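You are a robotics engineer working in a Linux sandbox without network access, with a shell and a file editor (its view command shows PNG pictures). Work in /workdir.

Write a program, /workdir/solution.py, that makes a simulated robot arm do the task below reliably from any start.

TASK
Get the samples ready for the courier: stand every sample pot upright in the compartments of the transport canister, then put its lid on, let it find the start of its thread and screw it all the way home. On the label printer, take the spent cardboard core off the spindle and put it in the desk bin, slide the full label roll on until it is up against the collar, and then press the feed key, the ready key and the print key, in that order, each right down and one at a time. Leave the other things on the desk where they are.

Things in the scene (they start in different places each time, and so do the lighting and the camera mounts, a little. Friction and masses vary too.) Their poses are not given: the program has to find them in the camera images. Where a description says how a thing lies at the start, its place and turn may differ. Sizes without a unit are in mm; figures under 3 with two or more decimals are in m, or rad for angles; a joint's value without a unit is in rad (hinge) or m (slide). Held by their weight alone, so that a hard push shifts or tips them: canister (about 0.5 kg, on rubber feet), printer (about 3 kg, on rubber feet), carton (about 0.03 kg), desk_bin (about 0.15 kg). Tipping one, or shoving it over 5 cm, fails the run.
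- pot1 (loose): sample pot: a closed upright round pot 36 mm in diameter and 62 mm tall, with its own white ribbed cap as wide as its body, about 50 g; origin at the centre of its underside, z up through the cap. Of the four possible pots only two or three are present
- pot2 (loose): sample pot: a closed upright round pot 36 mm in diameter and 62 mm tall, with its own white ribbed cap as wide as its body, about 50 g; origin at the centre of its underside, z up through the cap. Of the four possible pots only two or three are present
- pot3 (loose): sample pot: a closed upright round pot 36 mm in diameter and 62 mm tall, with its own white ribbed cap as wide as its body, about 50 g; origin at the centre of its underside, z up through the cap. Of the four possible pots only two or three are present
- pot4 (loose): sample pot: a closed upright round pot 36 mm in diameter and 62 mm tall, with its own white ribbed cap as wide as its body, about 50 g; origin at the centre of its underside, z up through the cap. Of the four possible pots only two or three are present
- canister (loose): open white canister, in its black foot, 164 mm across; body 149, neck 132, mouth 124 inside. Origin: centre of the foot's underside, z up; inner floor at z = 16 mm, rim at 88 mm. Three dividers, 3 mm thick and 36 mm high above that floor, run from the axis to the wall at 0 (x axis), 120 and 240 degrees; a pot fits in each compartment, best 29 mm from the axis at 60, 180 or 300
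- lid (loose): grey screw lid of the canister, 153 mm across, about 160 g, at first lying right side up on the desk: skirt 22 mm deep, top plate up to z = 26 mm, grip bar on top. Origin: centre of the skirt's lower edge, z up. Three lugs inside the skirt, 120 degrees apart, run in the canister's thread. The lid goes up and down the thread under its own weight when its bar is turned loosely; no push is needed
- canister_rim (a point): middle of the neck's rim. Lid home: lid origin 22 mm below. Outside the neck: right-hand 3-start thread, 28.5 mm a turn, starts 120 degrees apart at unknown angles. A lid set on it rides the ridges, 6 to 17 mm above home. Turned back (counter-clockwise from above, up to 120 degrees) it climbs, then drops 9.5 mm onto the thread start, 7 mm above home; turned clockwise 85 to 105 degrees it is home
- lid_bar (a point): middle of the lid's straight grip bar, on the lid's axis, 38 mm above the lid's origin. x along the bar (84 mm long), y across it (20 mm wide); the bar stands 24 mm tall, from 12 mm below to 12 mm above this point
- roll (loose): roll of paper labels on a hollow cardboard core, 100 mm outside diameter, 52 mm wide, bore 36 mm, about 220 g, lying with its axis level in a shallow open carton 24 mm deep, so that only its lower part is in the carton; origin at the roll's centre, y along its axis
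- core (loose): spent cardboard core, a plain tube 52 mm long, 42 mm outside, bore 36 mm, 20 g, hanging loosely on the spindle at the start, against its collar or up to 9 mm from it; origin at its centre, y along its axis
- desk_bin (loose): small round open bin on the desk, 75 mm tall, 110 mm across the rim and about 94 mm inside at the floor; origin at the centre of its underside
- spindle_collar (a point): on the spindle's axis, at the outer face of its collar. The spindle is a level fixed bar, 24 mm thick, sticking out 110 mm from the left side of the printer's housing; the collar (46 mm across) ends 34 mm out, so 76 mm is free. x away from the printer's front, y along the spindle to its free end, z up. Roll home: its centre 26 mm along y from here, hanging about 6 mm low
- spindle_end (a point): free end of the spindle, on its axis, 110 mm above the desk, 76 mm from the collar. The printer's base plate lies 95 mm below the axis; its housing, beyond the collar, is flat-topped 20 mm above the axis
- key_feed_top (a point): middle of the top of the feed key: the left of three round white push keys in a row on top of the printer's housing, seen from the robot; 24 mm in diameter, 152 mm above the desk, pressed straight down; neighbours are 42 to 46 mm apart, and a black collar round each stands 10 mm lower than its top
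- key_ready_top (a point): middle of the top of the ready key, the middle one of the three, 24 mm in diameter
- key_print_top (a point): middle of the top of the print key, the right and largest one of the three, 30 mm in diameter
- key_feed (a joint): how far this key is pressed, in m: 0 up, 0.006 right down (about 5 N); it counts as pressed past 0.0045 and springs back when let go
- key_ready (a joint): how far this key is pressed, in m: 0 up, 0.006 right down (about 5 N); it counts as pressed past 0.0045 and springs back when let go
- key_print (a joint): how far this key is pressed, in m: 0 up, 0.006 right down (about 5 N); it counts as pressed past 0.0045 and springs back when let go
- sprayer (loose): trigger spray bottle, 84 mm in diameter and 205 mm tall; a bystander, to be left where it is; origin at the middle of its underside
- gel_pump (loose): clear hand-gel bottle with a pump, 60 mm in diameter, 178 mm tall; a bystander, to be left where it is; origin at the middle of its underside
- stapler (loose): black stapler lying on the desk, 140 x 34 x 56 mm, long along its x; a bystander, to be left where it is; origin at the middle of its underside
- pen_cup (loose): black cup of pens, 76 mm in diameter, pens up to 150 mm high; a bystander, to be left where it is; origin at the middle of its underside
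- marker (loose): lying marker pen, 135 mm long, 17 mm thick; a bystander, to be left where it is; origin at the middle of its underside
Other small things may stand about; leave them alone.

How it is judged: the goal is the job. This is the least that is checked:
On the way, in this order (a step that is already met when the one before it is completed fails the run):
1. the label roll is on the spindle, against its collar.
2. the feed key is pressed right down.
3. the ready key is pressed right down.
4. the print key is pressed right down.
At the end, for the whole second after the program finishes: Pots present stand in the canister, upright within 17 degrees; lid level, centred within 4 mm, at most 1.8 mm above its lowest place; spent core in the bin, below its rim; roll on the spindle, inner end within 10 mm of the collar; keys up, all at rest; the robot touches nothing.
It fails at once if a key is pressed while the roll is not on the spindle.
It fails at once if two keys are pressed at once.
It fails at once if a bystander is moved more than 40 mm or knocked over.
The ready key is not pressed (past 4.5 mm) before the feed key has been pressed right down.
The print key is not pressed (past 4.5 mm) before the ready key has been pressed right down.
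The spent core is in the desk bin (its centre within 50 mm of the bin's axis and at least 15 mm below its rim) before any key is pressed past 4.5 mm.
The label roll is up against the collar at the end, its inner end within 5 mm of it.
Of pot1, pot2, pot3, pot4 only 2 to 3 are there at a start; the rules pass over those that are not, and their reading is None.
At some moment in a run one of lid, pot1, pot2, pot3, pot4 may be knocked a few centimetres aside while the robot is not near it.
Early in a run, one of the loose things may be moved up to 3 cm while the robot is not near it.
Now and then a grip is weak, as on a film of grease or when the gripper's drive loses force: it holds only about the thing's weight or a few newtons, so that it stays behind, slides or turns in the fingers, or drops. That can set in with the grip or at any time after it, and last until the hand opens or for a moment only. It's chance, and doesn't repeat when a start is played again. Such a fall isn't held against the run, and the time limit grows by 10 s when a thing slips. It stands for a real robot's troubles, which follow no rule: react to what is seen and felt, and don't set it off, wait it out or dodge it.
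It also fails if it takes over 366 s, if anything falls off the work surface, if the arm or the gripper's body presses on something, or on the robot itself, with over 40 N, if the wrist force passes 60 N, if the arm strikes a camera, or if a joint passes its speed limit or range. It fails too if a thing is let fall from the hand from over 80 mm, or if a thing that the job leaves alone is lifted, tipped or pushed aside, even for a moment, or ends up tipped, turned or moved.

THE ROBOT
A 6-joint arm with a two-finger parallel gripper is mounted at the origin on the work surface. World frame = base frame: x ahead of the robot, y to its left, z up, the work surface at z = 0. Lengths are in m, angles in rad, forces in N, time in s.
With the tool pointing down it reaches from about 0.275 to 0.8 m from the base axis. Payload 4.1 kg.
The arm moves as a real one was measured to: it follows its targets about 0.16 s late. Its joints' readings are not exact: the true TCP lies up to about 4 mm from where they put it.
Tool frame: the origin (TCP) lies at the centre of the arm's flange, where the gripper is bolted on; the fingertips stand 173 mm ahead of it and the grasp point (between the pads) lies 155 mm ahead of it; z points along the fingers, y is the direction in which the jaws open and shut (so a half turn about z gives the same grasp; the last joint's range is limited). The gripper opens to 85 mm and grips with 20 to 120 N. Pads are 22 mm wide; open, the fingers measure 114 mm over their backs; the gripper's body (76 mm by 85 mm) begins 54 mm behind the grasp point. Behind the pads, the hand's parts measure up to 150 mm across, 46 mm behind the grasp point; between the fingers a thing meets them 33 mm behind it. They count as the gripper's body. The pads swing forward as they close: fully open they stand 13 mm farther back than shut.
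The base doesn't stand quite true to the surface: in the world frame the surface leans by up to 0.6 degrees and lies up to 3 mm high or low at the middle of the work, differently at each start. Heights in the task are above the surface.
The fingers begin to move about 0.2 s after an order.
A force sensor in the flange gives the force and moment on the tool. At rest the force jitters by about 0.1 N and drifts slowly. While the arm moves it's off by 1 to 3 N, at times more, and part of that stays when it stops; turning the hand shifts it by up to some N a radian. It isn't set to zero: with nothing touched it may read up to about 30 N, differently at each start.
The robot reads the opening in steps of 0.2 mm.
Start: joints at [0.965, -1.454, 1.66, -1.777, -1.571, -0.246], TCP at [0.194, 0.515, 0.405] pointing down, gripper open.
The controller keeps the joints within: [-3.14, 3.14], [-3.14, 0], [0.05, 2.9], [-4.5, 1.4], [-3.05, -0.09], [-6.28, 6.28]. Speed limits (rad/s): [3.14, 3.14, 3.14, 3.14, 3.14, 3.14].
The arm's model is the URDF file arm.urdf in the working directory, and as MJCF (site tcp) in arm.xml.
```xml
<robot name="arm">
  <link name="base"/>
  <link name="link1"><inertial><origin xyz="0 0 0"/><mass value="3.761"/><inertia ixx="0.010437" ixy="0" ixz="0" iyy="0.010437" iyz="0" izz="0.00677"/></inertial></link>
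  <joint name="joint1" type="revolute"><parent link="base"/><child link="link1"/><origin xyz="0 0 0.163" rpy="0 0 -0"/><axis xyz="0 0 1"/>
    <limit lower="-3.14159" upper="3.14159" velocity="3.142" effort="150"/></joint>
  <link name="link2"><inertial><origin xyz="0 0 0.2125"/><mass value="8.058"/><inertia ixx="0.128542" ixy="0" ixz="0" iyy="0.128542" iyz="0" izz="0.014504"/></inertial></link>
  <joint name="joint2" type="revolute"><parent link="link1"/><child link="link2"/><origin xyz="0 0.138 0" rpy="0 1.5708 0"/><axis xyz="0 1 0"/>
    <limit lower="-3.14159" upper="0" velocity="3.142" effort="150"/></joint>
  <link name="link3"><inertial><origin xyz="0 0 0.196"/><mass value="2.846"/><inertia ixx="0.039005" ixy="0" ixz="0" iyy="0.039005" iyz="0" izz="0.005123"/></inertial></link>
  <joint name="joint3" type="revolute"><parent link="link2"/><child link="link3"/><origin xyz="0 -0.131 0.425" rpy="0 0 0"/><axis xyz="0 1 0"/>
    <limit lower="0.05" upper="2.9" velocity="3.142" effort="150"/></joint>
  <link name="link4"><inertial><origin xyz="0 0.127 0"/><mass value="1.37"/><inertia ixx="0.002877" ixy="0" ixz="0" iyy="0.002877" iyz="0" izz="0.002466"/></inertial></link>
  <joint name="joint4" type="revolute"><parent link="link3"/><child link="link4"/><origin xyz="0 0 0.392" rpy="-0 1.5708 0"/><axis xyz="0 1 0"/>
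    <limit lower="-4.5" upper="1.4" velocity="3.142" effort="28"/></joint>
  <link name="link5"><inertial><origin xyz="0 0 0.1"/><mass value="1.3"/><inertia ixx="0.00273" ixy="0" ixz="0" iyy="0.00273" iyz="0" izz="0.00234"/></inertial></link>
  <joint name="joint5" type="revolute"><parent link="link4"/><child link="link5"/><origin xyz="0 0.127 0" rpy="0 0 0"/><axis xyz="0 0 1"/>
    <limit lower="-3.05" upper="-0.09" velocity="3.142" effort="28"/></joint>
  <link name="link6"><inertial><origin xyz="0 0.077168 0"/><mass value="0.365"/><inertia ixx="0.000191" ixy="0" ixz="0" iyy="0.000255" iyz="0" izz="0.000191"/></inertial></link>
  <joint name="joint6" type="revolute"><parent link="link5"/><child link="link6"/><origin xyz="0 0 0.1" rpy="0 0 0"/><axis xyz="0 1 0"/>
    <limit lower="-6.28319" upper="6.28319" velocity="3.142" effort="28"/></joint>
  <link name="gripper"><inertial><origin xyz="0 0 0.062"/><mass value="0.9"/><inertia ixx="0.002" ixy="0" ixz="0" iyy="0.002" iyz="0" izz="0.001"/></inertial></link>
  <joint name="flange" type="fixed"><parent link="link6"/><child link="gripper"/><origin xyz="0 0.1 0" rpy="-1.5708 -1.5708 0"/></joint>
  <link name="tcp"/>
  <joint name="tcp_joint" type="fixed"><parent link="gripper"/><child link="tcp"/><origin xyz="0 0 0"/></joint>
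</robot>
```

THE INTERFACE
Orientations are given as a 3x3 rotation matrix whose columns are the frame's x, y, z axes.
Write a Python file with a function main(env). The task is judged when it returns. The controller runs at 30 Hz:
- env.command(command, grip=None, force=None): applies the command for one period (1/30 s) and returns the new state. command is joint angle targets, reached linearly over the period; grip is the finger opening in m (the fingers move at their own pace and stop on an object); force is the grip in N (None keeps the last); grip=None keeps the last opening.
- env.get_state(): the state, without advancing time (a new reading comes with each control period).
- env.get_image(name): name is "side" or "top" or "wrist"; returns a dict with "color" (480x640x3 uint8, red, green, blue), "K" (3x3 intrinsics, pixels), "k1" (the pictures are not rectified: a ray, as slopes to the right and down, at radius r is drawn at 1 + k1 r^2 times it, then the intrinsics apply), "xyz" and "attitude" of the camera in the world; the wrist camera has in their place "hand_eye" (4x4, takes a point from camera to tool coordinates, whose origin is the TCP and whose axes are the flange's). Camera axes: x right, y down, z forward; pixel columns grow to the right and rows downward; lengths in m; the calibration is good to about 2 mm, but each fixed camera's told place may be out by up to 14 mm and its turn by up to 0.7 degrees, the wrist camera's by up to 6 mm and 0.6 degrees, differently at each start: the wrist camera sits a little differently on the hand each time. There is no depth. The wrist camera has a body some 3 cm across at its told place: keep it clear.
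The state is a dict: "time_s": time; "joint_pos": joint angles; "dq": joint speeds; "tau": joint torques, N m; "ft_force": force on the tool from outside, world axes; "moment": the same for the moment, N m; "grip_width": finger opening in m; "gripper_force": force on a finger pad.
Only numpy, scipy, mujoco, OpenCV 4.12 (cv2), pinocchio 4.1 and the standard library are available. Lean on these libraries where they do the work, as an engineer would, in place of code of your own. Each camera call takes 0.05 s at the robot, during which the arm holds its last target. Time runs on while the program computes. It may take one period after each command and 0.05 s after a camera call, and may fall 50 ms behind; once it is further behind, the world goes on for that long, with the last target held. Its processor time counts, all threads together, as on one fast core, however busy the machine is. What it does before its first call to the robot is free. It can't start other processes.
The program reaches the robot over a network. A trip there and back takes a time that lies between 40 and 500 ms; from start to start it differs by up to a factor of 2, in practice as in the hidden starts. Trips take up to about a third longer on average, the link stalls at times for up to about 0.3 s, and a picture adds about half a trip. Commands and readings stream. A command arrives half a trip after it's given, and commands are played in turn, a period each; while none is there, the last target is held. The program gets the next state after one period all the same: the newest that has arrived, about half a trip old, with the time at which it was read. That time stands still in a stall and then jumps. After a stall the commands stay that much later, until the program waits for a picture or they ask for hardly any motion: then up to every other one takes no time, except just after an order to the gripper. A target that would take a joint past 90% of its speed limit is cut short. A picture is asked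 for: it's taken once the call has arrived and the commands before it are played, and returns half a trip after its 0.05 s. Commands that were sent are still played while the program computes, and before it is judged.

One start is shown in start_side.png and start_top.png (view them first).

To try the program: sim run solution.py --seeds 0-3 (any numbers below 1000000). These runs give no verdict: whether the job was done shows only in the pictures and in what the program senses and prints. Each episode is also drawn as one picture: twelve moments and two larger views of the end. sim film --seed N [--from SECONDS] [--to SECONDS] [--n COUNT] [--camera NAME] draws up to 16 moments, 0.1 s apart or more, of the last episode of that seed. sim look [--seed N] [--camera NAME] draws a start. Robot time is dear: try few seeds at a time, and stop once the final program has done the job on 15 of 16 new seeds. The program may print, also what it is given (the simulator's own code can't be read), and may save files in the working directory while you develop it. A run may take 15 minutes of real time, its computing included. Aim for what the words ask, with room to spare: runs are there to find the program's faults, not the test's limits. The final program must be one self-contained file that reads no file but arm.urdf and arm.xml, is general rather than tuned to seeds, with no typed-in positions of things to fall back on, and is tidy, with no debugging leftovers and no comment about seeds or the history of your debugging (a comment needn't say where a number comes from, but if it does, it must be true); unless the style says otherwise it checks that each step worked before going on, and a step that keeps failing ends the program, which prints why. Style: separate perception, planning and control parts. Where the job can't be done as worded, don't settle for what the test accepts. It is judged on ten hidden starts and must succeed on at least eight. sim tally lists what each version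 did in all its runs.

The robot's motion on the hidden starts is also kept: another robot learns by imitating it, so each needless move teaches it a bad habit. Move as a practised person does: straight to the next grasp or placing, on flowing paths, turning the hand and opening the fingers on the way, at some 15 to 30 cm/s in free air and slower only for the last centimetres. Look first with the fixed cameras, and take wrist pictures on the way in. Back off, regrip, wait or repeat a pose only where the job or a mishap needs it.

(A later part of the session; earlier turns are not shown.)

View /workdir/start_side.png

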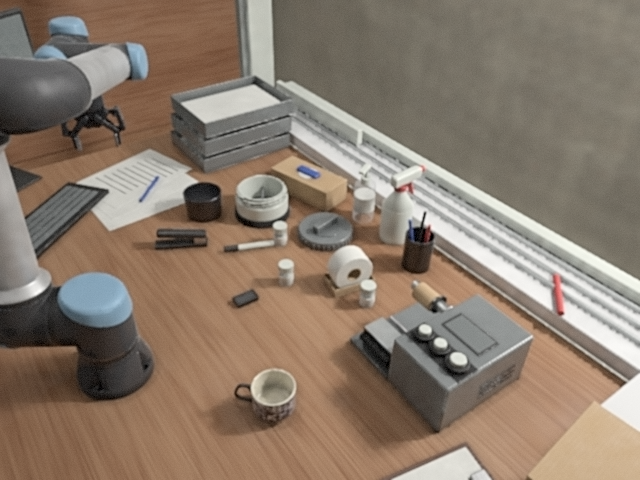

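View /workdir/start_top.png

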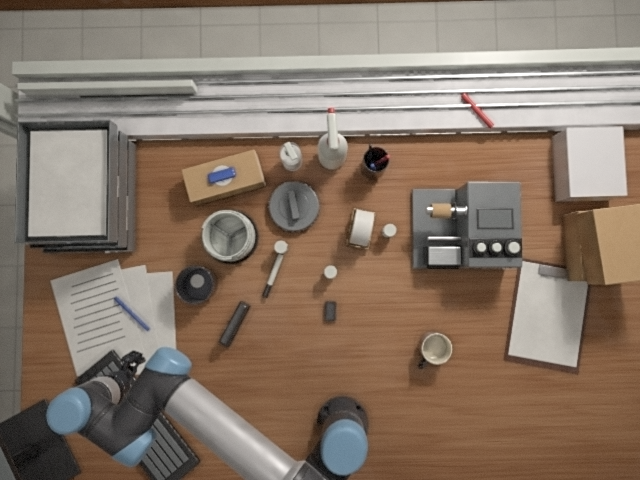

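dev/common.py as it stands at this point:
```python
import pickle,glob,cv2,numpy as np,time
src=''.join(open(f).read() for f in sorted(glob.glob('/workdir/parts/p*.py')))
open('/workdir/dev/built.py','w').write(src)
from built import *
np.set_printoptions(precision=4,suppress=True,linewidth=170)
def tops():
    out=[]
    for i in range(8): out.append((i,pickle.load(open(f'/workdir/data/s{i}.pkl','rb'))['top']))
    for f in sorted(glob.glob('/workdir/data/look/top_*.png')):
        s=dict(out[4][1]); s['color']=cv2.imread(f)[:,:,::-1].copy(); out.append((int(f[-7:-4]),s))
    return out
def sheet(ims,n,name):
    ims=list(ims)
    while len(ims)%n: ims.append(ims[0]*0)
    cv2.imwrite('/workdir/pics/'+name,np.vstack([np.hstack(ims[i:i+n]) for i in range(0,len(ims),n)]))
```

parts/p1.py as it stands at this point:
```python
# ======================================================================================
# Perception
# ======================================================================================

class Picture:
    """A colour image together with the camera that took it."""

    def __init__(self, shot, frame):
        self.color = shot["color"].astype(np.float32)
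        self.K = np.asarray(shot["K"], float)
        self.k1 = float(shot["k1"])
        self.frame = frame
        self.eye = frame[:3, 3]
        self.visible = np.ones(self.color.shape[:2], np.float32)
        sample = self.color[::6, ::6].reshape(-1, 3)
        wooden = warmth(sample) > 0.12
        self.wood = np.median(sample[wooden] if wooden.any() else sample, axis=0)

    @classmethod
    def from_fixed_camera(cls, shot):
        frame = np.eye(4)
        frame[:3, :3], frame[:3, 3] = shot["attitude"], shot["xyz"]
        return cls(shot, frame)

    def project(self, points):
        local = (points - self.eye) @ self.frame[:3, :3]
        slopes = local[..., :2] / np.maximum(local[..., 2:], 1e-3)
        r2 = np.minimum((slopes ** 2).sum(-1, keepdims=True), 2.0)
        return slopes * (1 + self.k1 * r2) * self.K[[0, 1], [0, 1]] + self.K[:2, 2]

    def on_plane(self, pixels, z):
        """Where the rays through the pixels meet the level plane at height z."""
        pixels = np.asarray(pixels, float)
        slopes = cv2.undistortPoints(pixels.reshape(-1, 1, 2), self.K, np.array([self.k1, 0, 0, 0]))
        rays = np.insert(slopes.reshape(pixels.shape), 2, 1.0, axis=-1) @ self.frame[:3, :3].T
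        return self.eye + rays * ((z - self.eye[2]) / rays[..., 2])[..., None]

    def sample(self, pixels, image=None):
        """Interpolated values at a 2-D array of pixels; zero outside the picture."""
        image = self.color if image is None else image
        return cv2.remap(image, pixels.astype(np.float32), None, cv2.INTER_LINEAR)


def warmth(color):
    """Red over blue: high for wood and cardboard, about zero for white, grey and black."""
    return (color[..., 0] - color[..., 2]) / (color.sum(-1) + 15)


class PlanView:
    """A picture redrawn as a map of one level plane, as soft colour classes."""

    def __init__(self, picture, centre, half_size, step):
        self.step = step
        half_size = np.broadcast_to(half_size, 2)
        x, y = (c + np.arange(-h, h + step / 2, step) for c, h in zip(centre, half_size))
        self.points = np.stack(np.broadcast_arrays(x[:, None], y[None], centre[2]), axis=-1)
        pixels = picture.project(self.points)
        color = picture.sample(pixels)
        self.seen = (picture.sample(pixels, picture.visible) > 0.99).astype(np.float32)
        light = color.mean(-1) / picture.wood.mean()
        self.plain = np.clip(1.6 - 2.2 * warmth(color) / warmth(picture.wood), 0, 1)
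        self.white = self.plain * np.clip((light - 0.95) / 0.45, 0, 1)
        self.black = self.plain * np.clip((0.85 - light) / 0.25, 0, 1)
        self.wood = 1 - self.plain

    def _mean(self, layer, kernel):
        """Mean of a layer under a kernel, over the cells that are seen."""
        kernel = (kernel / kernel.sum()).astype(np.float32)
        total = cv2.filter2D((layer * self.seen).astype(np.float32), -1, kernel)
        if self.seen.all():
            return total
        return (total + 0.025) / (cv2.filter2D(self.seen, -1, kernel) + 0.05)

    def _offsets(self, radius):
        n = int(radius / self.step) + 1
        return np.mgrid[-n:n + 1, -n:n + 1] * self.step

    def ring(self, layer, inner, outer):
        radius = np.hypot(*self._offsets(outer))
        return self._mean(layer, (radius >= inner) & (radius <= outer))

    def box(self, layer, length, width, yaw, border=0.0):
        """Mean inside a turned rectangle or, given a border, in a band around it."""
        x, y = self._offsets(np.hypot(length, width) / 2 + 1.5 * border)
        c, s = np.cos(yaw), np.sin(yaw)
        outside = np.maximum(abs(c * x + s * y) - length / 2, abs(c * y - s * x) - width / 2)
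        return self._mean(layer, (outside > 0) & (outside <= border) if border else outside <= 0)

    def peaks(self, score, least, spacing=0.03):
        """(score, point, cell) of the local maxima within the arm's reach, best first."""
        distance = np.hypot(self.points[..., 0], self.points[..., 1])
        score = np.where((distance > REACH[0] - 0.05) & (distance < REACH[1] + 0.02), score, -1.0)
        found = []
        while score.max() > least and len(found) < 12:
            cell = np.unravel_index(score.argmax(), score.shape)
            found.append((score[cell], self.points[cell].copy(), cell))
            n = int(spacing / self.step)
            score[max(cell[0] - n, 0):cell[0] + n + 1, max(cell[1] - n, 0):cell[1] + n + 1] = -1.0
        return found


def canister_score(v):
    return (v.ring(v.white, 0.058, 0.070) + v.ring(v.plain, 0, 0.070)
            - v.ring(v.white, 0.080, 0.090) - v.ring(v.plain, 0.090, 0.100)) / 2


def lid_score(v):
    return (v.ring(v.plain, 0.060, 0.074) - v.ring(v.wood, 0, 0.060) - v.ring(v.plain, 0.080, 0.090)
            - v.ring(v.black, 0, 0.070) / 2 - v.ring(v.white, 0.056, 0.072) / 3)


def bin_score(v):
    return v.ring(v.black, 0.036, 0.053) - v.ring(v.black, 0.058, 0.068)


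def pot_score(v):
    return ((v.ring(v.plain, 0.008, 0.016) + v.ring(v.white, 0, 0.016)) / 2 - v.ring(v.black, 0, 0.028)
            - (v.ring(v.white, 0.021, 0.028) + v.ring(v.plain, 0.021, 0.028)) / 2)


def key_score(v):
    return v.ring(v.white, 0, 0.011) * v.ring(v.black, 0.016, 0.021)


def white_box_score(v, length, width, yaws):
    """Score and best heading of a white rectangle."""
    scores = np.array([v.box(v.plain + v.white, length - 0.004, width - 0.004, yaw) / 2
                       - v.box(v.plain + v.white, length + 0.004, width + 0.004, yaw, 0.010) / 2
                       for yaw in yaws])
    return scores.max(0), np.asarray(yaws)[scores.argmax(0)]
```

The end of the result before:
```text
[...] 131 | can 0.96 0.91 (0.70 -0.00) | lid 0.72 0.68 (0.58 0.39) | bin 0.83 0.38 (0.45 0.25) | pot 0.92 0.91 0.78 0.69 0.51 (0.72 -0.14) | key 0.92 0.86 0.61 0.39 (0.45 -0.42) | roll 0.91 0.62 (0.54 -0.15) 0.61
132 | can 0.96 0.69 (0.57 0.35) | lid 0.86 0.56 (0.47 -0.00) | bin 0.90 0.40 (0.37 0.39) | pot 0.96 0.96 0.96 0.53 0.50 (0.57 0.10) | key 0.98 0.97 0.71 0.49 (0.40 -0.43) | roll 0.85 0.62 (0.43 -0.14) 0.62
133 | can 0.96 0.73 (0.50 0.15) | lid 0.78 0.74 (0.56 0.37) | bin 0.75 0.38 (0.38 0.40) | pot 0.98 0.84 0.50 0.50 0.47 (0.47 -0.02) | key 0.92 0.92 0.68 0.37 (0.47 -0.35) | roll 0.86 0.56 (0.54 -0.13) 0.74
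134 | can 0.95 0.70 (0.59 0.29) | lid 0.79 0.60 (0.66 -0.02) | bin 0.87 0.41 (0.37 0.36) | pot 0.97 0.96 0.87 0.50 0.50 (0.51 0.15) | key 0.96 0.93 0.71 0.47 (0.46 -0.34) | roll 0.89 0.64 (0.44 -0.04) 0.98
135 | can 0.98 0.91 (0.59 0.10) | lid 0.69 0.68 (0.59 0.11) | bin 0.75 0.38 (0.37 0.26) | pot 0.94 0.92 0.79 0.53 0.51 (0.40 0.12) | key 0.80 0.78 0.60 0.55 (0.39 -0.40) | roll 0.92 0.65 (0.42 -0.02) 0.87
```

```bash
cd /workdir; cat > parts/p4.py <<'E'
# ======================================================================================
# Control
# ======================================================================================

class Kinematics:
    def __init__(self):
        self.model = pin.buildModelFromUrdf("arm.urdf")
        self.data = self.model.createData()
        self.tcp = self.model.getFrameId("tcp")

    def frame(self, joints):
        pin.framesForwardKinematics(self.model, self.data, np.asarray(joints, float))
        return self.data.oMf[self.tcp].homogeneous

    def pose(self, joints, yaw_near=0.0):
        frame = self.frame(joints)
        yaw = yaw_near + wrap(np.arctan2(frame[0, 1], -frame[1, 1]) - yaw_near)
        pitch = np.arctan2(frame[:3, 2] @ heading(yaw), -frame[2, 2])
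        return hand_pose(frame[:3, 3] + GRASP_DEPTH * frame[:3, 2], yaw, pitch)

    def joints(self, pose, start):
        """Inverse kinematics, on the branch of the joints given as start."""
        goal, joints = tool_frame(pose), np.array(start, float)
        for _ in range(60):
            frame = self.frame(joints)
            error = np.r_[goal[:3, 3] - frame[:3, 3], pin.log3(goal[:3, :3] @ frame[:3, :3].T)]
            if abs(error).max() < 1e-6:
                return joints
            jacobian = pin.computeFrameJacobian(self.model, self.data, joints, self.tcp,
                                                pin.LOCAL_WORLD_ALIGNED)
            step = np.linalg.solve(jacobian.T @ jacobian + 1e-6 * np.eye(6), jacobian.T @ error)
            joints += step * min(1.0, 0.4 / abs(step).max())
        raise StepFailed(f"the pose {np.round(pose, 3)} is out of reach")


E
cat > parts/p3.py <<'E'
# ======================================================================================
# Planning
# ======================================================================================

TRAVEL_SPEED, NEAR_SPEED = 0.28, 0.07
TURN_RATE = 1.7
ACCELERATION = 0.9


@dataclass
class Leg:
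    """A straight stretch up to a pose; the corner there is rounded over `blend`."""
    pose: np.ndarray
    speed: float = TRAVEL_SPEED
    blend: float = 0.03
    turn_rate: float = TURN_RATE


def timed_path(start, legs):
    """Hand poses, one per period, that flow from rest through the legs to rest."""
    scale = np.array([1, 1, 1, 0.15, 0.25])
    corners, kept = [start * scale], []
    for leg in legs:
        if np.linalg.norm(leg.pose * scale - corners[-1]) > 1e-5:
            corners.append(leg.pose * scale)
            kept.append(leg)
    if not kept:
        return np.empty((0, 5))
    strides = np.diff(corners, axis=0)
    lengths = np.linalg.norm(strides, axis=1)
    ways = strides / lengths[:, None]
    speeds = [1 / max(np.linalg.norm(way[:3]) / leg.speed, np.linalg.norm(way[3:]) / (0.15 * leg.turn_rate))
              for way, leg in zip(ways, kept)]

    points, limits = [corners[0][None]], [[0.0]]
    for i, leg in enumerate(kept):
        corner, last = corners[i + 1], i == len(kept) - 1
        here = points[-1][-1]
        bend = 0.0 if last else np.linalg.norm(ways[i + 1] - ways[i])
        cut = 0.0
        if bend > 1e-3:
            cut = min(leg.blend, 0.98 * np.linalg.norm(corner - here),
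                      lengths[i + 1] * (0.9 if i + 2 == len(kept) else 0.5))
        entry = corner - cut * ways[i]
        count = int(np.linalg.norm(entry - here) / 0.001) + 4
        points.append(np.linspace(here, entry, count + 1)[1:])
        limits.append(np.full(count, speeds[i]))
        if cut:
            u = np.linspace(0, 1, 25)[1:, None]
            points.append((1 - u) ** 2 * entry + 2 * u * (1 - u) * corner + u ** 2 * (corner + cut * ways[i + 1]))
            limits.append(np.minimum(np.linspace(speeds[i], speeds[i + 1], 24),
                                     np.sqrt(2 * ACCELERATION * cut / bend)))
    points, speed = np.concatenate(points), np.concatenate(limits)
    speed[-1] = 0.0

    steps = np.linalg.norm(np.diff(points, axis=0), axis=1)
    gain = 2 * ACCELERATION * np.r_[0, np.cumsum(steps)]
    rising = gain + np.minimum.accumulate(speed ** 2 - gain)
    falling = np.minimum.accumulate((speed ** 2 + gain)[::-1])[::-1] - gain
    speed = np.sqrt(np.maximum(np.minimum(rising, falling), 1e-12))
    times = np.r_[0, np.cumsum(2 * steps / (speed[1:] + speed[:-1]))]
    ticks = np.arange(-PERIOD, times[-1] + 3 * PERIOD, PERIOD)
    poses = np.column_stack([np.interp(ticks, times, column) for column in points.T]) / scale
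    return ndimage.convolve1d(poses, np.array([1, 2, 3, 2, 1]) / 9, axis=0, mode="nearest")


E
cat > dev/t2.py <<'E'
from common import *
for i,s in tops()[:24]:
    p=Picture.from_fixed_camera(s); o=f'{i} wood {p.wood} {warmth(p.wood):.2f}'
    def L(c,r): return np.median(p.sample(p.project(c+r*heading(np.arange(36)[None]*10*DEG))).mean(-1))/p.wood.mean()
    for n,f,z,rs in (('can',canister_score,.088,(.03,.05,.065)),('lid',lid_score,.026,(.03,.05,.065)),('bin',bin_score,.075,(.04,)),('pot',pot_score,.062,(.008,)),('key',key_score,.152,(.005,.019))):
        v=PlanView(p,(.5,0,z),(.4,.7),.003)
        c=v.peaks(f(v),0.05)[0][1]
        o+=f' | {n} '+' '.join('%.2f'%L(c,r) for r in rs)
    print(o)
import os; os.chdir('..')
k=Kinematics(); q=np.array([0.965, -1.454, 1.66, -1.777, -1.571, -0.246]); print(k.pose(q)); print(k.joints(np.array([.5,0,.1,k.pose(q)[3],0]),q))
E
cd dev; python t2.py
```

```text
0 wood [142. 102.  75.] 0.20 | can 1.27 1.15 1.79 | lid 1.16 1.18 1.26 | bin 0.44 | pot 2.02 | key 2.06 0.47
1 wood [163. 119.  90.] 0.19 | can 1.02 0.97 1.47 | lid 1.08 1.09 1.17 | bin 0.47 | pot 1.67 | key 1.81 0.46
2 wood [139. 102.  74.] 0.20 | can 1.10 1.08 1.83 | lid 1.09 1.11 1.18 | bin 0.29 | pot 1.95 | key 2.01 0.46
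3 wood [134. 102.  78.] 0.17 | can 1.32 1.42 1.48 | lid 1.27 1.41 1.48 | bin 0.42 | pot 1.99 | key 2.05 0.50
4 wood [143. 106.  80.] 0.18 | can 1.20 1.07 1.74 | lid 1.00 1.13 1.23 | bin 0.40 | pot 1.89 | key 1.90 0.42
5 wood [123.  93.  70.] 0.18 | can 1.16 1.19 1.77 | lid 1.10 1.16 1.25 | bin 0.36 | pot 2.03 | key 2.21 0.47
6 wood [138. 103.  75.] 0.19 | can 1.19 1.12 1.77 | lid 1.18 1.25 1.33 | bin 0.48 | pot 1.93 | key 1.82 0.53
7 wood [126.  94.  73.] 0.17 | can 1.26 1.17 1.89 | lid 1.15 1.19 1.32 | bin 0.41 | pot 2.12 | key 2.11 0.50
100 wood [128.  96.  73.] 0.18 | can 1.19 1.14 1.77 | lid 1.23 1.26 1.31 | bin 0.57 | pot 1.91 | key 1.90 0.62
101 wood [151. 111.  85.] 0.18 | can 1.04 1.00 1.74 | lid 1.01 1.09 1.15 | bin 0.35 | pot 1.86 | key 1.77 0.47
102 wood [140. 101.  73.] 0.20 | can 1.29 1.14 1.90 | lid 1.31 1.21 1.60 | bin 0.51 | pot 1.99 | key 1.92 0.54
103 wood [135.  98.  72.] 0.20 | can 1.16 1.09 1.83 | lid 0.98 0.98 1.14 | bin 0.37 | pot 2.02 | key 1.98 0.46
104 wood [141. 101.  77.] 0.19 | can 1.26 1.11 1.87 | lid 1.20 1.22 1.29 | bin 0.37 | pot 1.98 | key 1.98 0.37
105 wood [148. 110.  82.] 0.19 | can 1.08 0.96 1.72 | lid 1.12 1.13 1.20 | bin 0.38 | pot 1.78 | key 1.78 0.44
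106 wood [132.  98.  71.] 0.19 | can 1.32 1.26 1.83 | lid 1.32 1.35 1.43 | bin 0.45 | pot 2.14 | key 2.17 0.58
107 wood [130.  93.  67.] 0.21 | can 1.32 1.20 1.93 | lid 1.31 1.26 1.80 | bin 0.40 | pot 2.11 | key 1.97 0.45
108 wood [127.  98.  76.] 0.16 | can 1.30 1.15 1.91 | lid 1.17 1.24 1.34 | bin 0.47 | pot 2.00 | key 2.09 0.45
109 wood [136. 100.  80.] 0.17 | can 1.21 1.13 1.73 | lid 1.19 1.23 1.29 | bin 0.37 | pot 1.93 | key 2.00 0.48
110 wood [140. 104.  79.] 0.18 | can 1.12 1.12 1.81 | lid 1.20 1.28 1.34 | bin 0.36 | pot 1.94 | key 1.93 0.42
111 wood [140. 101.  72.] 0.21 | can 1.23 1.14 1.89 | lid 1.16 1.19 1.25 | bin 0.38 | pot 2.04 | key 1.98 0.45
112 wood [142. 101.  73.] 0.21 | can 1.20 1.15 1.79 | lid 1.10 1.17 1.24 | bin 0.27 | pot 1.99 | key 2.00 0.45
113 wood [136. 103.  79.] 0.17 | can 1.21 1.14 1.90 | lid 1.05 1.14 1.21 | bin 0.49 | pot 1.98 | key 1.87 0.50
114 wood [124.  92.  69.] 0.18 | can 1.26 1.12 1.77 | lid 0.90 1.05 1.16 | bin 0.40 | pot 2.15 | key 2.23 0.52
115 wood [145. 108.  82.] 0.18 | can 1.09 1.00 1.58 | lid 0.91 1.04 1.13 | bin 0.39 | pot 1.85 | key 1.84 0.40
[0.1936 0.5147 0.2499 1.211  0.0001]
[-0.2713 -1.4219  2.0436 -2.1925 -1.5708 -1.4823]
```

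```bash
cd /workdir; python - <<'E'
s=open('parts/p1.py').read()
s=s.replace("light = color.mean(-1) / picture.wood.mean()","self.light = light = color.mean(-1) / picture.wood.mean()")
a=s.index("def canister_score"); b=s.index("def bin_score")
s=s[:a]+'''def canister_score(v):
    rim = v.ring(v.light, 0.061, 0.070)
    stands_out = np.minimum(rim - v.ring(v.light, 0.035, 0.055), rim - v.ring(v.light, 0.078, 0.086))
    return v.ring(v.plain, 0, 0.072) ** 3 * (0.2 + 2 * stands_out / (rim + 0.1)) - v.ring(v.black, 0, 0.060)


def lid_score(v):
    return (v.ring(v.plain, 0.060, 0.074) - v.ring(v.wood, 0, 0.060) - v.ring(v.plain, 0.080, 0.090)
            - v.ring(v.black, 0, 0.070) / 3)


'''+s[b:]
open('parts/p1.py','w').write(s)
E
cat > dev/gather_tail.py <<'E'
import pickle
def main(env):
    k=Kinematics(); s=env.get_state(); q=np.array(s['joint_pos']); pose=k.pose(q); log=[]; states=[]
    top=env.get_image('top'); side=env.get_image('side'); p=Picture.from_fixed_camera(top)
    def shot(n):
        for _ in range(10): env.command(q)
        im=env.get_image('wrist'); log.append((n,im,env.get_state()))
    def go(t,grip=None):
        nonlocal q,pose
        for x in timed_path(pose,[Leg(t)]):
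            q=k.joints(x,q); states.append((q,env.command(q,grip)))
        pose=t
    def find(f,z):
        v=PlanView(p,(.5,0,z),(.3,.6),.003); return [a[1] for a in v.peaks(f(v),.1,.02)]
    shot('start')
    can=find(canister_score,.088)[0]; lid=[c for c in find(lid_score,.026) if np.linalg.norm((c-can)[:2])>.12][0]
    pots=find(pot_score,.062)[:2]; key=np.mean(find(key_score,.152)[:3],axis=0); bn=find(bin_score,.075)[0]
    roll=find(lambda v:white_box_score(v,.1,.052,np.arange(-30,31,15)*DEG)[0],.07)[0]
    def look(n,c,yaw,z,grip=None):
        go(hand_pose([*(c-.02*heading(yaw))[:2],z],yaw),grip); shot(n)
    look('bin',bn,1.5,.24); look('can',can,np.pi,.24); look('pot',pots[0],np.pi,.23); look('pot',pots[1],2,.23)
    for y in (np.pi,np.pi/2,0,-np.pi/2): look('lid',lid,y,.23)
    look('can',can,-np.pi/2,.23,.036); look('can',can,0,.3,.02); look('roll',roll,-np.pi/2,.23,.085)
    sp=key+[.11,.15,0]
    look('sp',sp,-np.pi/2,.24); look('key',key,-np.pi/2,.25,0.); look('sp',sp,0,.24,.052); look('sp',sp,np.pi/2,.24,.085); look('roll',roll,np.pi/2,.23)
    pickle.dump(dict(top=top,side=side,log=log,states=states,can=can,lid=lid,pots=pots,key=key,bin=bn,roll=roll),open('data/g_%06d.pkl'%(int(abs(top['xyz'][0])*1e8)%1000000),'wb'))
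E
cat parts/p*.py dev/gather_tail.py > dev/gather.py; time sim run dev/gather.py --seeds 0-3; cd data; i=0; for t in 311691 735909 136446 165141; do mv g_$t.pkl g$i.pkl; i=$((i+1)); done; cd ../dev; python -c "
from common import *
d=pickle.load(open('../data/g0.pkl','rb'))
L=d['log']
sheet([L[i][1]['color'][:,:,::-1] for i in (1,2,3,5,7,9,11,12,13,14,15,16)],3,'a.png')"
```

View /workdir/pics/a.png

```text
seed 0: ran (37.68 s, 0.16 s of it while the program computed)
  peaks (forces smoothed over 0.04 s; joint_speed as a share of its limit): {'wrist_N': 1.88, 'joint_speed': 0.59}
seed 1: ran (37.2 s, 0.14 s of it while the program computed)
  peaks (forces smoothed over 0.04 s; joint_speed as a share of its limit): {'wrist_N': 1.04, 'joint_speed': 0.6}
seed 2: ran (41.42 s, 0.19 s of it while the program computed)
  peaks (forces smoothed over 0.04 s; joint_speed as a share of its limit): {'wrist_N': 1.03, 'joint_speed': 0.55}
seed 3: ran (37.86 s, 0.1 s of it while the program computed)
  peaks (forces smoothed over 0.04 s; joint_speed as a share of its limit): {'wrist_N': 1.76, 'joint_speed': 0.55}
seed 0 drawn, picture: /workdir/pics/film_12_0.png
seed 1 drawn, picture: /workdir/pics/film_12_1.png
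seed 2 drawn, picture: /workdir/pics/film_12_2.png
seed 3 drawn, picture: /workdir/pics/film_12_3.png
4 run

real	1m43.664s
user	0m0.063s
sys	0m0.011s
```

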